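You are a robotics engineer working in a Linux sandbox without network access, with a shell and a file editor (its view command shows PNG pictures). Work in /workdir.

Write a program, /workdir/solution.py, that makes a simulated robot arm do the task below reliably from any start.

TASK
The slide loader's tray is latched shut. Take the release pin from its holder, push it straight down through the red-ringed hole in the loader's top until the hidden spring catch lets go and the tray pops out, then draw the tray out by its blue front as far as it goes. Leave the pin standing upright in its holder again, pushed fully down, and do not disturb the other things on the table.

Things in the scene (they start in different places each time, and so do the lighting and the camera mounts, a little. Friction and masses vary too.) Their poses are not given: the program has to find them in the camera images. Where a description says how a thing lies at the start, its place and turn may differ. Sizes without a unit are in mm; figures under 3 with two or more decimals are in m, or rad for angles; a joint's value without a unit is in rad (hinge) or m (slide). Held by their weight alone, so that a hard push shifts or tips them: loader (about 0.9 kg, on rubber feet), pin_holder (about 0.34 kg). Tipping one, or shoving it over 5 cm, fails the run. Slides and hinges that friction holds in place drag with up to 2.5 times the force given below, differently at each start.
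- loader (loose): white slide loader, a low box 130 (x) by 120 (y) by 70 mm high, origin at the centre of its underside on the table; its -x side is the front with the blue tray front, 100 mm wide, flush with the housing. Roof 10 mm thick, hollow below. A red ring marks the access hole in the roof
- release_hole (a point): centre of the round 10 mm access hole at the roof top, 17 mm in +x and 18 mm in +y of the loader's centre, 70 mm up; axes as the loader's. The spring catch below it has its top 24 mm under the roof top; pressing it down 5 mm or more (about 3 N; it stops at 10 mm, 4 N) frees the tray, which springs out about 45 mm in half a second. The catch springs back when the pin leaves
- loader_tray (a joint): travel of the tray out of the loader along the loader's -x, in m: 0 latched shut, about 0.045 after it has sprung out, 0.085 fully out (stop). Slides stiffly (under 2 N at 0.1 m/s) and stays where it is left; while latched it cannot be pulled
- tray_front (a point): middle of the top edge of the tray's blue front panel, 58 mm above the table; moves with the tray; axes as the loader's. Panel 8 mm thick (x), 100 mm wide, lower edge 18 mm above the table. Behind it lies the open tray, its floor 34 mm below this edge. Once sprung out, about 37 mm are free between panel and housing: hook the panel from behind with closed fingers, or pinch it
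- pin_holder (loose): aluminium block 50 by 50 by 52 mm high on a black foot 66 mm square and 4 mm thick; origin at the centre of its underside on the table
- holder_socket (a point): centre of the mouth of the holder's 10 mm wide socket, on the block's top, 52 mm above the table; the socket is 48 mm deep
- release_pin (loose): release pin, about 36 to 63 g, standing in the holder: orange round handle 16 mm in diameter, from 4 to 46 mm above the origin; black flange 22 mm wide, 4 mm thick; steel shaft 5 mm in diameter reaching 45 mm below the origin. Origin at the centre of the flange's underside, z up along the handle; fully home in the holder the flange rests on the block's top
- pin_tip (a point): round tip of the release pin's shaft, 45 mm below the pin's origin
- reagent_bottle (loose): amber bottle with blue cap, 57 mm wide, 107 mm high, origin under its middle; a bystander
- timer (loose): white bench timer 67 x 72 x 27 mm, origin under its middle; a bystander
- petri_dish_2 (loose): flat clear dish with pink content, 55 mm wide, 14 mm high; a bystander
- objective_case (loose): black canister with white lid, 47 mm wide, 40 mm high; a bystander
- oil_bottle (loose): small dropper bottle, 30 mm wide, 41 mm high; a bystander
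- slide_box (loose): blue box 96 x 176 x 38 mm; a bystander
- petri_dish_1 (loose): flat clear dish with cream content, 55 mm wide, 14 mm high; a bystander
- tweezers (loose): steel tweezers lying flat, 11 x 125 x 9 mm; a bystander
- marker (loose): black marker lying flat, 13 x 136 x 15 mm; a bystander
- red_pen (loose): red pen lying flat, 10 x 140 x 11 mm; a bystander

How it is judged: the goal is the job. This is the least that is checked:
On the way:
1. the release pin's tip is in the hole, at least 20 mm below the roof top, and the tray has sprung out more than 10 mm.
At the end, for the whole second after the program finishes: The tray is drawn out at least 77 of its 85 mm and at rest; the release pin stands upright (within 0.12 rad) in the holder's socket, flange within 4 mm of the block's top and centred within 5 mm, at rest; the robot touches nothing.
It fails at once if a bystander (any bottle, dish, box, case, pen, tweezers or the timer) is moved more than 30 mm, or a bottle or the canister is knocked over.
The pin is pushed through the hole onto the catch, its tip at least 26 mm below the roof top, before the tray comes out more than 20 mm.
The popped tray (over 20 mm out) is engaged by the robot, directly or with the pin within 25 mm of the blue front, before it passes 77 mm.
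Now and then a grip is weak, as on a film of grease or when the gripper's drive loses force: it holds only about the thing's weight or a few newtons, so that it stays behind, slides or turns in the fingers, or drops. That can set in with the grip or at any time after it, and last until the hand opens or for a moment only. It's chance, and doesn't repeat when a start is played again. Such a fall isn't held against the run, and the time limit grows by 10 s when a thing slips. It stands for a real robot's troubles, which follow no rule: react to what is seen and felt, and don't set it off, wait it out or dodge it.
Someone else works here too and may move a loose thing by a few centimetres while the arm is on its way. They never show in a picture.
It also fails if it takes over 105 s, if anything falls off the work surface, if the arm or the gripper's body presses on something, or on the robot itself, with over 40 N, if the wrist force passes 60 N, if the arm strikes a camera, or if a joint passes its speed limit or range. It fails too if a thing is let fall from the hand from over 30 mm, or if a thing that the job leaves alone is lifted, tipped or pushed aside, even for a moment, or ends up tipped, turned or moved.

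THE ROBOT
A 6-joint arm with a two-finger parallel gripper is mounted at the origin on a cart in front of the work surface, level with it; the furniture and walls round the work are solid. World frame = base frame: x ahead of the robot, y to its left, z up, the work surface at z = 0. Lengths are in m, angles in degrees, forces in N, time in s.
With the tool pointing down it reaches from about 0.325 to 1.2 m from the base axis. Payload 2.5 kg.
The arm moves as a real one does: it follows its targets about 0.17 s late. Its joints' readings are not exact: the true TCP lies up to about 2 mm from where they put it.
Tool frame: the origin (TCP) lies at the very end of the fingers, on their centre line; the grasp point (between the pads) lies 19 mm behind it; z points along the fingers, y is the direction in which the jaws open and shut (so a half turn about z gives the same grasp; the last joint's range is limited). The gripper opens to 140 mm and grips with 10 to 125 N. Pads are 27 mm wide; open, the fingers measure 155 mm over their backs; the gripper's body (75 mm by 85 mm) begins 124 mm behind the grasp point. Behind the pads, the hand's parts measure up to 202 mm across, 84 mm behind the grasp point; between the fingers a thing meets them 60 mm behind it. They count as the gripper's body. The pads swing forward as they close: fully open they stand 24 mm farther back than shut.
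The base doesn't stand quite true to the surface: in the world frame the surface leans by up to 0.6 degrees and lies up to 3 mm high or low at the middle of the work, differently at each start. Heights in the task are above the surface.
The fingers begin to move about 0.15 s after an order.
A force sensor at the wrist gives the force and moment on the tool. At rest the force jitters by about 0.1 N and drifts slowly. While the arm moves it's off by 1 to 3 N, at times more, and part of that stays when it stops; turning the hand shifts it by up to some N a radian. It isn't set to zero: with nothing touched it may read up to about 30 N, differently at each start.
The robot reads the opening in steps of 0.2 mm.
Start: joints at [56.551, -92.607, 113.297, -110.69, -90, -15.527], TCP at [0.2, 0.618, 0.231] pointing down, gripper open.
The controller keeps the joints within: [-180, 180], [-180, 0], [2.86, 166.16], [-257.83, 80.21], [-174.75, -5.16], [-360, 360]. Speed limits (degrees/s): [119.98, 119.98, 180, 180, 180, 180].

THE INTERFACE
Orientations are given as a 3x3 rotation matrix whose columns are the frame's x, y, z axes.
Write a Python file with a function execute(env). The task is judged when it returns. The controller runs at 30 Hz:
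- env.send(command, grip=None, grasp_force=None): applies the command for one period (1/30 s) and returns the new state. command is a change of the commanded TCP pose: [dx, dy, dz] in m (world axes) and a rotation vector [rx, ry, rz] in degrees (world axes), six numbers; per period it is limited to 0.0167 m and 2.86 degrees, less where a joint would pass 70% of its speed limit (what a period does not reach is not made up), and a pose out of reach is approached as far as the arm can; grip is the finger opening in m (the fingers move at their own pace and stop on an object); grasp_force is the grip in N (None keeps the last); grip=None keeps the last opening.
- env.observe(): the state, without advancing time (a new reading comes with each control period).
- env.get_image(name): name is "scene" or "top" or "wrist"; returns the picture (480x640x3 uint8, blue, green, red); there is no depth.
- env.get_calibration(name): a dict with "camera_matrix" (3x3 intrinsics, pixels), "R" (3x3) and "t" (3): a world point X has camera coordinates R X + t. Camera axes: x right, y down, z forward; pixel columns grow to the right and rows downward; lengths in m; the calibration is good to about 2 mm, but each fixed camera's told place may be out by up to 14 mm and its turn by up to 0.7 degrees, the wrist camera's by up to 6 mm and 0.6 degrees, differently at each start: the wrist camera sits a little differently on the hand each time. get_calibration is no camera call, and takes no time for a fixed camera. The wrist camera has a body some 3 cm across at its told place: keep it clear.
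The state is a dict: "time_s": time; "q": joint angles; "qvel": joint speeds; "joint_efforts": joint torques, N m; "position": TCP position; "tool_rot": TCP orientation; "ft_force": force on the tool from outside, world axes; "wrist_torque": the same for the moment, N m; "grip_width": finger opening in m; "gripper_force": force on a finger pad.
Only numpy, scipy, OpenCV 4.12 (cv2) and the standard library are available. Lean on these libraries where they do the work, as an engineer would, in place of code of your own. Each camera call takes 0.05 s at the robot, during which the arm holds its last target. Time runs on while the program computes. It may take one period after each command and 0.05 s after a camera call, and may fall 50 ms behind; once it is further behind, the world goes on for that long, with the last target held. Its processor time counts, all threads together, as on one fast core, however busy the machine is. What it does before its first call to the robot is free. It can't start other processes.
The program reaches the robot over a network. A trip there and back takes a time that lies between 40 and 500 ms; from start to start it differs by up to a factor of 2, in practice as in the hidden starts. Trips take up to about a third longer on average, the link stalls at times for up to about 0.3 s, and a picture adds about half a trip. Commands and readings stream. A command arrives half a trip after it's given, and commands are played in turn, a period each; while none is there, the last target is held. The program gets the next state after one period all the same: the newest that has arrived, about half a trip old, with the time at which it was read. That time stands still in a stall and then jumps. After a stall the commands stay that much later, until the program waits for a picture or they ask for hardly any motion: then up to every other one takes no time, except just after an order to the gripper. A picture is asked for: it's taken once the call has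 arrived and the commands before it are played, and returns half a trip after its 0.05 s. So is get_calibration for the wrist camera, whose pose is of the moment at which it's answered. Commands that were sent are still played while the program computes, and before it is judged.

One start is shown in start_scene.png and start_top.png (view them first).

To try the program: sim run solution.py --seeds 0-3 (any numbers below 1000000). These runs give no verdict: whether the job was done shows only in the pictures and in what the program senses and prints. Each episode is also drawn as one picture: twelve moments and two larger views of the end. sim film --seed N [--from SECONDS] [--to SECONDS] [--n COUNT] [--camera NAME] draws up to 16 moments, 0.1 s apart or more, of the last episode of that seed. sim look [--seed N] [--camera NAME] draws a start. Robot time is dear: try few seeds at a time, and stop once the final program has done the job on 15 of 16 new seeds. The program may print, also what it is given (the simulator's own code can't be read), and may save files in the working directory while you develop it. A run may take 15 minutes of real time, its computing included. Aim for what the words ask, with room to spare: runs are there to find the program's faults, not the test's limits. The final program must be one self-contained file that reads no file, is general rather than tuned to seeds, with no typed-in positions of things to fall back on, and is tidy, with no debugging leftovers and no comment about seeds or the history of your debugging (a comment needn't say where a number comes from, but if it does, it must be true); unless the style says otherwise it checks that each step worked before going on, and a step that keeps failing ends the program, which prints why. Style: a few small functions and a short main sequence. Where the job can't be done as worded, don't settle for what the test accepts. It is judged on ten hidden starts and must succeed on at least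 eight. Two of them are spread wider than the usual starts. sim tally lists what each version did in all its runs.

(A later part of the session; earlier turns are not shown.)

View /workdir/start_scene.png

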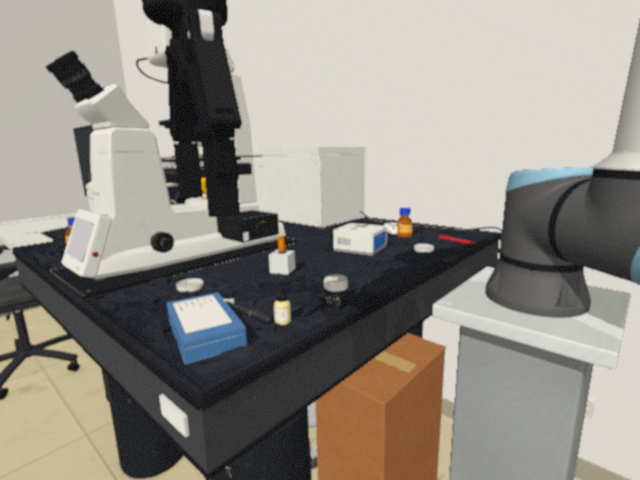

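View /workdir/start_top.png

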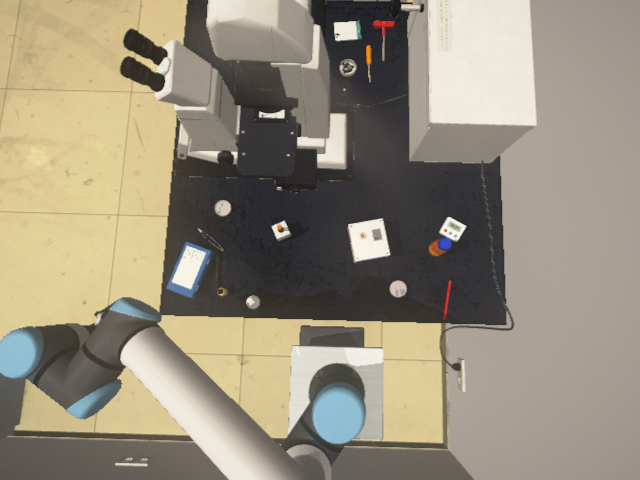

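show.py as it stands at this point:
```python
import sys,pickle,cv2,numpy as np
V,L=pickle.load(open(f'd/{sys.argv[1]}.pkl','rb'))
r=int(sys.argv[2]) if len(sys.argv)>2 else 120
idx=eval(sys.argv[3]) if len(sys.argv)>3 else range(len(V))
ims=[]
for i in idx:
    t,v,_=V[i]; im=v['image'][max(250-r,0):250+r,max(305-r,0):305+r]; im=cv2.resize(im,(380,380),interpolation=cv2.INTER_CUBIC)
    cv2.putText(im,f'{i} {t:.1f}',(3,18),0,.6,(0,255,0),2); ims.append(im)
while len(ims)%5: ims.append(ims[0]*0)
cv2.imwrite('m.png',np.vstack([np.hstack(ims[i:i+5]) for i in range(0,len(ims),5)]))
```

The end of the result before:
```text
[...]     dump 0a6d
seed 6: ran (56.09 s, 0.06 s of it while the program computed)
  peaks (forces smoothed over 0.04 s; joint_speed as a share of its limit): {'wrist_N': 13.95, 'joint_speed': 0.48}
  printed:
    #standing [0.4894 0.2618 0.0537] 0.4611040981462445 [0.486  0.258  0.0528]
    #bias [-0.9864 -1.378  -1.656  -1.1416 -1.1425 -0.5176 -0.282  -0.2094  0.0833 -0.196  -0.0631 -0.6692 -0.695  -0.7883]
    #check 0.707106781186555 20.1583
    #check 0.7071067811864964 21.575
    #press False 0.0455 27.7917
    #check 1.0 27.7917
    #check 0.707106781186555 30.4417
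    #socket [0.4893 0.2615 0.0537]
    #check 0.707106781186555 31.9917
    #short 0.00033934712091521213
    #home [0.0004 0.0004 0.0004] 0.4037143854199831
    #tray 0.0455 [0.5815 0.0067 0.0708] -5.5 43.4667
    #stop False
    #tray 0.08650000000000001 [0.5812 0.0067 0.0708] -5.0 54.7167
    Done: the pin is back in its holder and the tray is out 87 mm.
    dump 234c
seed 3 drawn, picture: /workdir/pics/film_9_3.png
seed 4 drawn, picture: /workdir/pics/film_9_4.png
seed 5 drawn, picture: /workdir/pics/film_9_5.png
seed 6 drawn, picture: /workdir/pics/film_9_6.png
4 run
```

```bash
cd /workdir; python3 show.py 4d75 150; mv m.png m1.png;  python3 show.py d6f7 200; python3 -c "
import pickle,numpy as np
np.set_printoptions(precision=4,suppress=True,linewidth=200)
V,L=pickle.load(open('d/4d75.pkl','rb'))
print(L[L[:,0]>16][::3][:,[0,1,2,3,7,8,9,10,11]])
V,L=pickle.load(open('d/0a6d.pkl','rb'))
print(L[(L[:,0]>50)&(L[:,0]<57)][::4][:,[0,1,4,3,7,8,9,10,11]])
"
```

View /workdir/m1.png

View /workdir/m.png

```text
[[16.1     0.4349 -0.3071  0.0579  3.1302 -0.3241  0.408   0.0158  3.061 ]
 [16.2083  0.4349 -0.3071  0.0579  3.0702 -0.4152  0.392   0.0158  3.0435]
 [16.3083  0.4348 -0.307   0.0583  3.0264 -0.3657 -0.3874  0.0158  2.9884]
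 [16.4     0.4348 -0.3068  0.0614  2.1778 -0.6043 -0.919   0.0158  2.7996]
 [16.5083  0.4348 -0.3069  0.0703  1.9583 -0.5409 -0.675   0.0158  2.2764]
 [16.6083  0.4349 -0.307   0.0835  2.6024 -0.3905  0.193   0.0156  2.6301]
 [16.7083  0.435  -0.3072  0.1004  2.9626 -1.348   1.065   0.0018  0.    ]
 [16.8083  0.4351 -0.3073  0.119   2.6718  0.1725 -0.9025  0.      0.    ]
 [16.9083  0.4352 -0.3074  0.1374  2.3005  0.9504  0.3186  0.      0.    ]
 [17.      0.4352 -0.3074  0.1523  2.9305 -0.3762  0.7046  0.      0.    ]
 [17.1     0.4352 -0.3074  0.1646  3.0843  0.4655  1.3928  0.      0.    ]
 [17.2083  0.4352 -0.3071  0.1718  3.0885 -0.7124  0.8375  0.      0.    ]
 [17.3     0.436  -0.3051  0.1741  2.7831 -1.2827 -0.177   0.      0.    ]
 [17.4     0.4389 -0.2984  0.1749  2.6525 -1.5354 -0.5876  0.      0.    ]
 [17.5     0.4444 -0.2861  0.1751  2.2484 -1.5389 -0.5454  0.      0.    ]
 [17.6     0.4523 -0.2684  0.1751  2.0707 -0.192   0.0848  0.      0.    ]
 [17.7083  0.4635 -0.2437  0.1752  4.5191 -0.1646  1.1786  0.      0.    ]
 [17.8083  0.4755 -0.2168  0.1752  2.2761  0.1958  0.9237  0.      0.    ]
 [17.9083  0.4887 -0.1873  0.1752  1.1873 -0.1149 -0.9497  0.      0.    ]
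 [18.0083  0.5025 -0.1563  0.1752  3.2683 -1.4821  0.049   0.      0.    ]
 [18.1     0.5151 -0.1278  0.1752  0.6945 -0.0261  0.1981  0.      0.    ]
 [18.2     0.5282 -0.0979  0.1752  3.6462 -1.0964 -0.0387  0.      0.    ]
 [18.3083  0.5411 -0.0682  0.1752  3.4599  1.7313  1.5926  0.      0.    ]
 [18.4083  0.5513 -0.0448  0.1752  2.2864  1.213   0.7992  0.      0.    ]
 [18.5     0.5587 -0.0274  0.1752  4.5647  0.9143  0.7819  0.      0.    ]
 [18.6     0.5645 -0.0139  0.1752  3.8676  1.3643  0.0961  0.      0.    ]
 [18.7083  0.5678 -0.006   0.1752  3.0197  0.7247 -0.5469  0.      0.    ]
 [18.8083  0.5689 -0.0035  0.1752  2.915   0.0206 -0.0903  0.      0.    ]
 [18.9083  0.5693 -0.0027  0.1752  3.1186 -0.094   0.1533  0.      0.    ]]
[[50.025   0.5011  0.5011  0.053   1.6679 -9.1058 -1.4771  0.      0.    ]
 [50.1583  0.5011  0.5011  0.0516  1.6209 -8.8047 -1.4855  0.      0.    ]
 [50.2917  0.5012  0.5011  0.0496  1.5049 -8.9356 -1.8142  0.      0.    ]
 [50.425   0.5011  0.5011  0.0477  1.7219 -9.2709 -1.4157  0.      0.    ]
 [50.5583  0.5011  0.5011  0.0459  1.7143 -8.882  -1.8889  0.      0.    ]
 [50.6917  0.5011  0.5011  0.0439  1.2398 -8.8069 -1.8031  0.      0.    ]
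 [50.825   0.5011  0.5011  0.0425  1.979  -9.074  -1.7364  0.      0.    ]
 [50.9583  0.5011  0.4982  0.042   1.711  -9.0396 -1.7177  0.      0.    ]
 [51.0917  0.5011  0.4942  0.042   1.8168 -9.1364 -1.7308  0.      0.    ]
 [51.225   0.4992  0.493   0.042   1.8876 -9.5026 -1.6023  0.      0.    ]
 [51.3583  0.496   0.4898  0.0419  1.5036 -8.9685 -1.8301  0.      0.    ]
 [51.4917  0.4937  0.4874  0.0419  1.8486 -8.7043 -2.0956  0.      0.    ]
 [51.625   0.491   0.4849  0.0419  1.8214 -8.6367 -1.284   0.      0.    ]
 [51.7583  0.4885  0.4822  0.042   3.1871 -9.1682 -3.1175 -0.      0.7518]
 [51.8917  0.486   0.4798  0.042   3.0747 -9.2539 -3.317  -0.      0.7645]
 [52.025   0.4833  0.4771  0.0419  3.3352 -8.9931 -2.8337 -0.      0.7574]
 [52.1583  0.4809  0.4746  0.042   3.0843 -9.2748 -2.9705 -0.      0.7581]
 [52.2917  0.4783  0.472   0.042   3.1947 -9.3214 -3.1657 -0.      0.762 ]
 [52.425   0.4757  0.4695  0.0419  3.2696 -9.07   -2.575  -0.      0.7566]
 [52.5583  0.4732  0.4669  0.042   2.9029 -9.787  -2.9006 -0.      0.7603]
 [52.6917  0.4706  0.4644  0.042   3.3013 -9.0659 -2.9989 -0.      0.7589]
 [52.825   0.4681  0.4618  0.042   2.9235 -9.3012 -2.5503 -0.      0.7585]
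 [52.9583  0.4655  0.4593  0.042   3.1741 -9.16   -2.9423 -0.      0.7595]
 [53.0917  0.463   0.4567  0.042   3.0133 -9.469  -2.2386 -0.      0.7592]
 [53.225   0.4604  0.4542  0.042   3.0981 -9.4888 -2.1691 -0.      0.7577]
 [53.3583  0.4579  0.4536  0.042   3.1229 -9.6136 -2.262  -0.      0.758 ]
 [53.4917  0.4554  0.4536  0.042   2.7122 -9.7914 -2.1498 -0.      0.7393]
 [53.625   0.4541  0.453   0.042   2.7913 -9.2116 -2.0151 -0.      0.6682]
 [53.7583  0.4537  0.4523  0.042   2.9758 -9.3093 -2.0103 -0.      0.6511]
 [53.8917  0.4533  0.452   0.042   3.0181 -9.3975 -2.2068 -0.      0.6715]
 [54.025   0.4527  0.4514  0.042   3.0476 -9.4286 -1.972  -0.      0.6637]
 [54.1583  0.4523  0.4509  0.042   2.7568 -9.4255 -2.0803 -0.      0.6648]
 [54.2917  0.4518  0.4504  0.042   2.9563 -9.3675 -2.0825 -0.      0.6672]
 [54.425   0.4513  0.4499  0.042   3.2163 -9.3131 -1.8467 -0.      0.664 ]
 [54.5583  0.4508  0.4494  0.042   3.0069 -9.1854 -2.0456 -0.      0.6668]
 [54.6917  0.4502  0.4489  0.042   2.757  -9.3639 -2.0107 -0.      0.6657]
 [54.825   0.4498  0.4485  0.042   4.6876 -9.3337 -3.5421 -0.      1.5125]
 [54.8417  0.4498  0.4483  0.042   4.5699 -9.3163 -3.4291 -0.      1.4824]
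 [55.0917  0.449   0.4482  0.042   4.583  -9.3679 -3.409  -0.      1.4961]
 [55.225   0.4488  0.4482  0.042   4.7484 -9.3077 -3.5756 -0.      1.4965]
 [55.3583  0.4486  0.4482  0.042   4.6023 -9.389  -3.602  -0.      1.4991]
 [55.4917  0.4485  0.4535  0.042   4.7687 -9.3596 -3.5184 -0.      1.4993]
 [55.625   0.4487  0.4541  0.042   1.25   -9.156  -1.4465 -0.      0.0004]
 [55.7583  0.4517  0.4541  0.0419  1.9876 -9.1522 -2.0133 -0.      0.    ]
 [55.8917  0.4536  0.4541  0.0419  1.7967 -8.8783 -1.4017 -0.      0.    ]
 [56.025   0.454   0.4541  0.0419  1.6008 -9.0237 -1.7357 -0.      0.    ]
 [56.1583  0.4541  0.4541  0.0419  1.6171 -9.0457 -1.7327 -0.      0.    ]
 [56.2917  0.454   0.4541  0.0426  1.5396 -9.0424 -2.4711 -0.      0.    ]
 [56.425   0.4538  0.4541  0.0503  1.2437 -9.1399 -3.0888 -0.      0.    ]
 [56.5583  0.4541  0.4541  0.0685  1.0394 -8.3631 -1.6734 -0.      0.    ]
 [56.6917  0.4544  0.4547  0.0921  1.2768 -8.6004 -1.0894 -0.      0.    ]
 [56.825   0.4546  0.4681  0.1123  2.1223 -9.504  -0.2761 -0.      0.    ]
 [56.9583  0.4553  0.4896  0.1221  1.0029 -8.0775 -1.4017 -0.      0.    ]]
```

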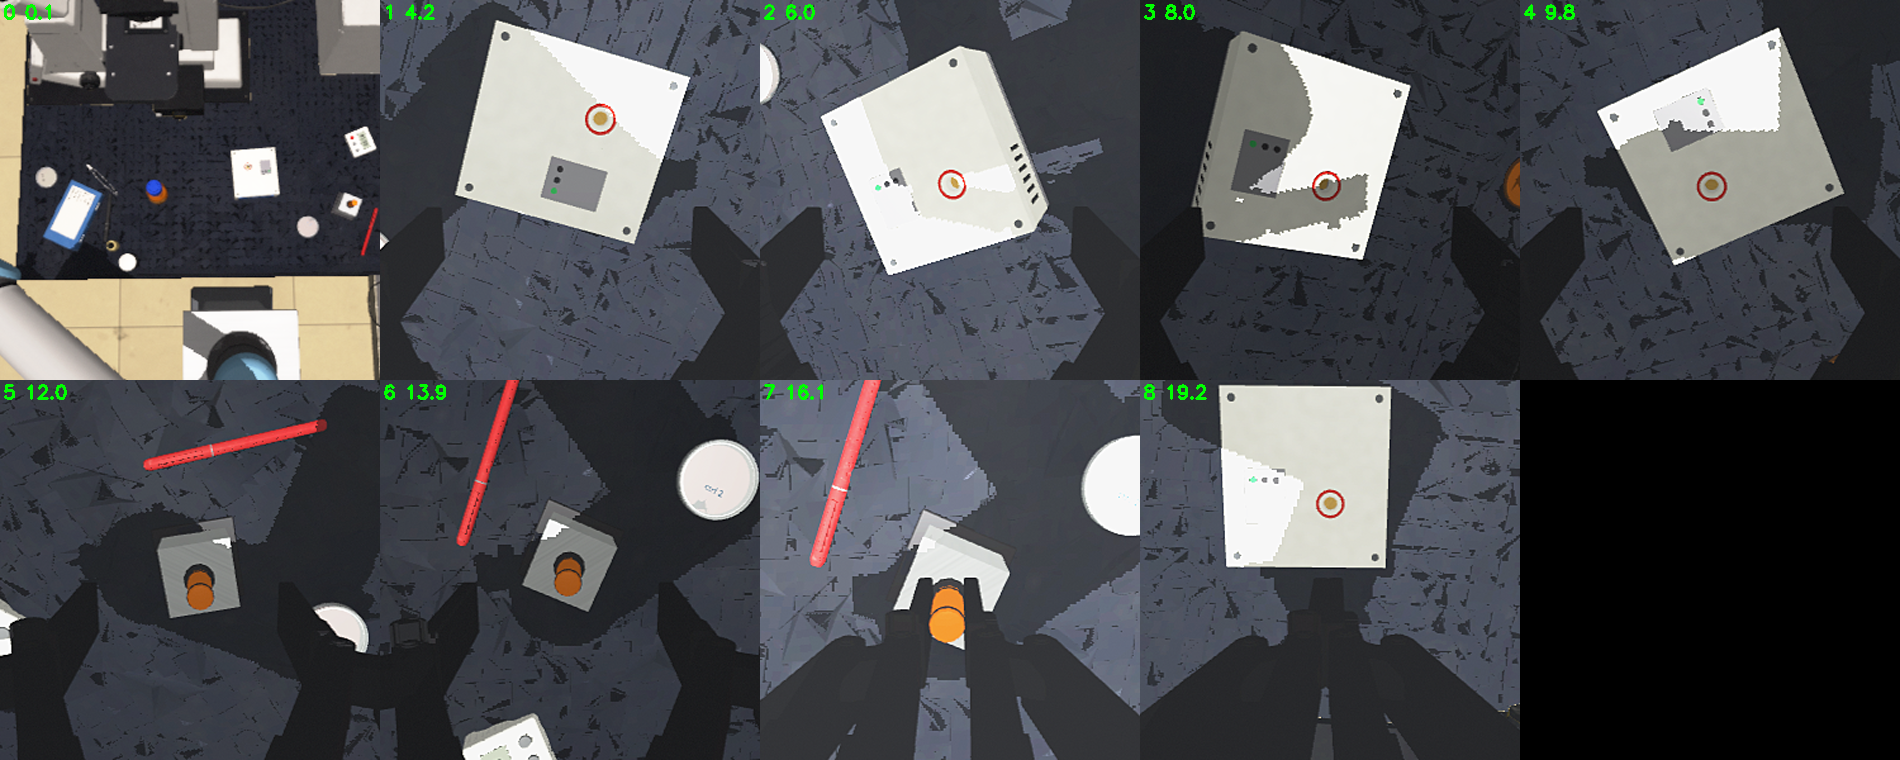

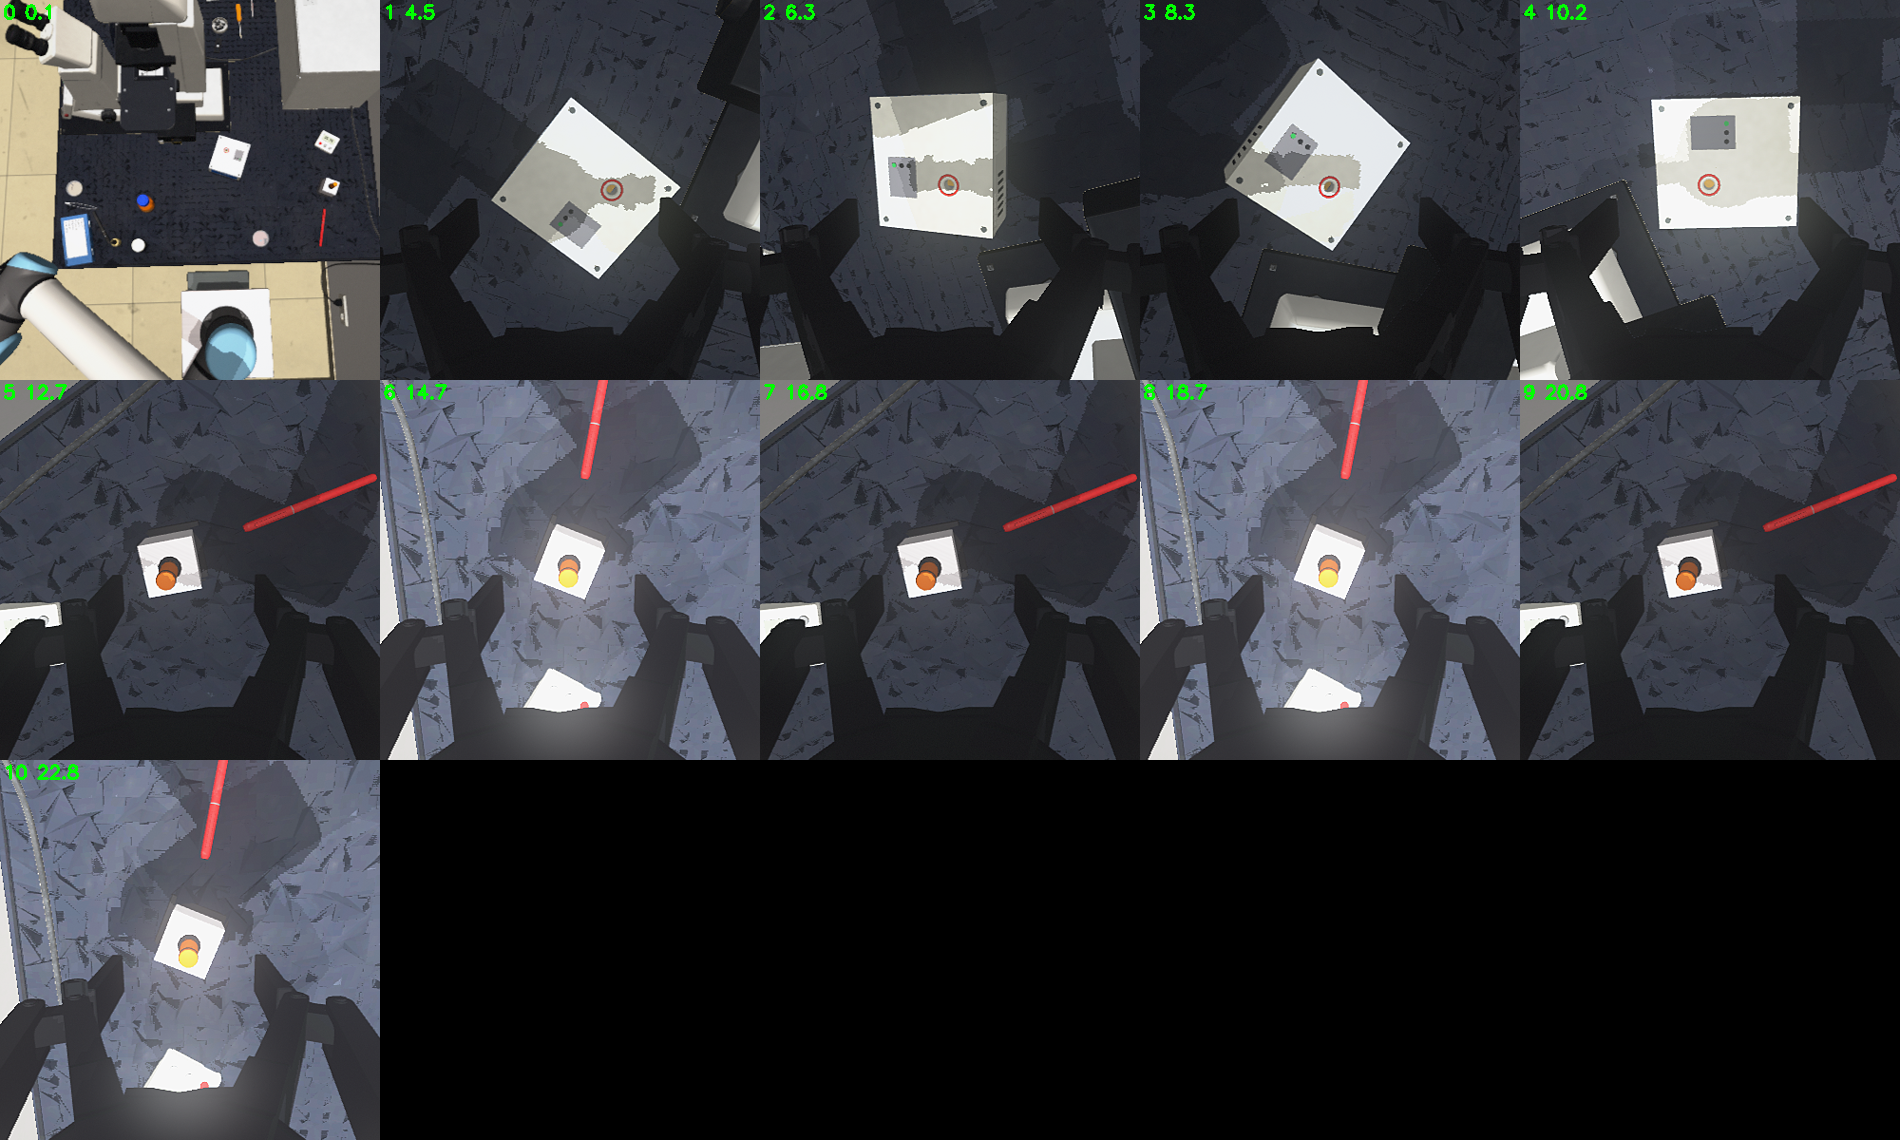

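```bash
cd /workdir; python3 -c "
import pickle,numpy as np,cv2
V,L=pickle.load(open('d/d6f7.pkl','rb'))
for i,x in ((6,304),(5,282)):
  im=V[i][1]['image'];print(im[232:272:2,x].tolist());print(cv2.cvtColor(im,cv2.COLOR_BGR2HSV)[232:272:2,x].tolist())
V,L=pickle.load(open('d/e1.pkl','rb')),0
h=cv2.cvtColor(V[1][1],cv2.COLOR_BGR2HSV);print(h[60:70,600],V[1][1][60:70,600],h[215,470],V[1][1][215,470])
V,L=pickle.load(open('d/0a6d.pkl','rb'));print(L[(L[:,0]>17)&(L[:,0]<42)][::20,[0,10,11]].round(4).tolist())
"; python3 show.py 0a6d 100; mv m.png m1.png; python3 show.py 234c 100 'range(5,15)'; python3 -c "
import cv2,numpy as np;cv2.imwrite('m.png',np.vstack([cv2.imread('m1.png')[380:],cv2.imread('m.png')]))"
```

View /workdir/m.png

```text
[[253, 253, 252], [119, 115, 121], [137, 134, 138], [118, 128, 155], [105, 164, 246], [107, 165, 241], [107, 165, 242], [106, 157, 241], [124, 138, 187], [130, 255, 250], [132, 245, 247], [126, 243, 247], [120, 242, 247], [115, 239, 247], [113, 238, 247], [111, 237, 247], [110, 235, 247], [104, 234, 247], [178, 243, 247], [250, 248, 247]]
[[90, 1, 253], [160, 13, 121], [158, 7, 138], [8, 61, 155], [13, 146, 246], [13, 142, 241], [13, 142, 242], [11, 143, 241], [7, 86, 187], [31, 125, 255], [29, 119, 247], [29, 125, 247], [29, 131, 247], [28, 136, 247], [28, 138, 247], [28, 140, 247], [27, 141, 247], [27, 148, 247], [28, 71, 247], [110, 3, 250]]
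[[237, 236, 238], [247, 247, 248], [24, 22, 23], [70, 68, 69], [58, 56, 56], [52, 86, 151], [54, 85, 143], [54, 85, 144], [55, 84, 140], [56, 66, 88], [52, 86, 156], [71, 162, 250], [68, 156, 246], [60, 127, 226], [57, 119, 216], [57, 118, 215], [55, 116, 214], [56, 116, 214], [52, 115, 213], [56, 107, 208]]
[[165, 2, 238], [0, 1, 248], [135, 21, 24], [135, 7, 70], [120, 9, 58], [10, 167, 151], [10, 159, 143], [10, 159, 144], [10, 155, 140], [9, 93, 88], [10, 170, 156], [15, 183, 250], [15, 185, 246], [12, 187, 226], [12, 188, 216], [12, 187, 215], [12, 189, 214], [11, 188, 214], [12, 193, 213], [10, 186, 208]]
[[ 22  99 108]
 [ 21 102 108]
 [ 22 101 109]
 [ 22 101 109]
 [ 22 102 108]
 [ 21  99 111]
 [ 22 101 109]
 [ 21 101 111]
 [ 22 104 113]
 [ 22 102 113]] [[ 66  97 108]
 [ 65  95 108]
 [ 66  98 109]
 [ 66  98 109]
 [ 65  96 108]
 [ 68  98 111]
 [ 66  98 109]
 [ 67  98 111]
 [ 67 101 113]
 [ 68 101 113]] [ 11 205 149] [ 29  73 149]
[[17.0333, 0.0499, 0.0], [17.9833, 0.0144, 29.8732], [18.65, 0.0144, 29.766], [19.3167, 0.0144, 29.7661], [19.9833, 0.0144, 29.7689], [20.65, 0.0144, 29.7654], [21.6, 0.0144, 29.7662], [22.2667, 0.0144, 29.7635], [23.2167, 0.0144, 29.7635], [23.8833, 0.0144, 29.764], [24.55, 0.0144, 29.7634], [25.2167, 0.0144, 29.764], [25.8833, 0.0144, 29.7641], [26.55, 0.0144, 29.7636], [27.2167, 0.0144, 30.0152], [27.8833, 0.0144, 30.0224], [28.55, 0.0144, 30.0211], [29.5, 0.0144, 29.9764], [30.1667, 0.0144, 29.9816], [31.1167, 0.0144, 29.8698], [31.7833, 0.0144, 29.8602], [32.45, 0.0144, 29.8567], [33.1167, 0.0144, 29.8428], [34.0667, 0.0144, 29.8415], [34.7333, 0.0144, 29.8372], [35.675, 0.0144, 29.8373], [36.3417, 0.0144, 29.8378], [37.0083, 0.0144, 29.8376], [37.675, 0.0144, 29.8373], [38.3417, 0.0144, 29.8378], [39.0083, 0.0144, 29.8376], [39.675, 0.0144, 29.8381], [40.3417, 0.0144, 29.8377], [41.0083, 0.0144, 29.8374], [41.675, 0.0144, 29.8732]]
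```

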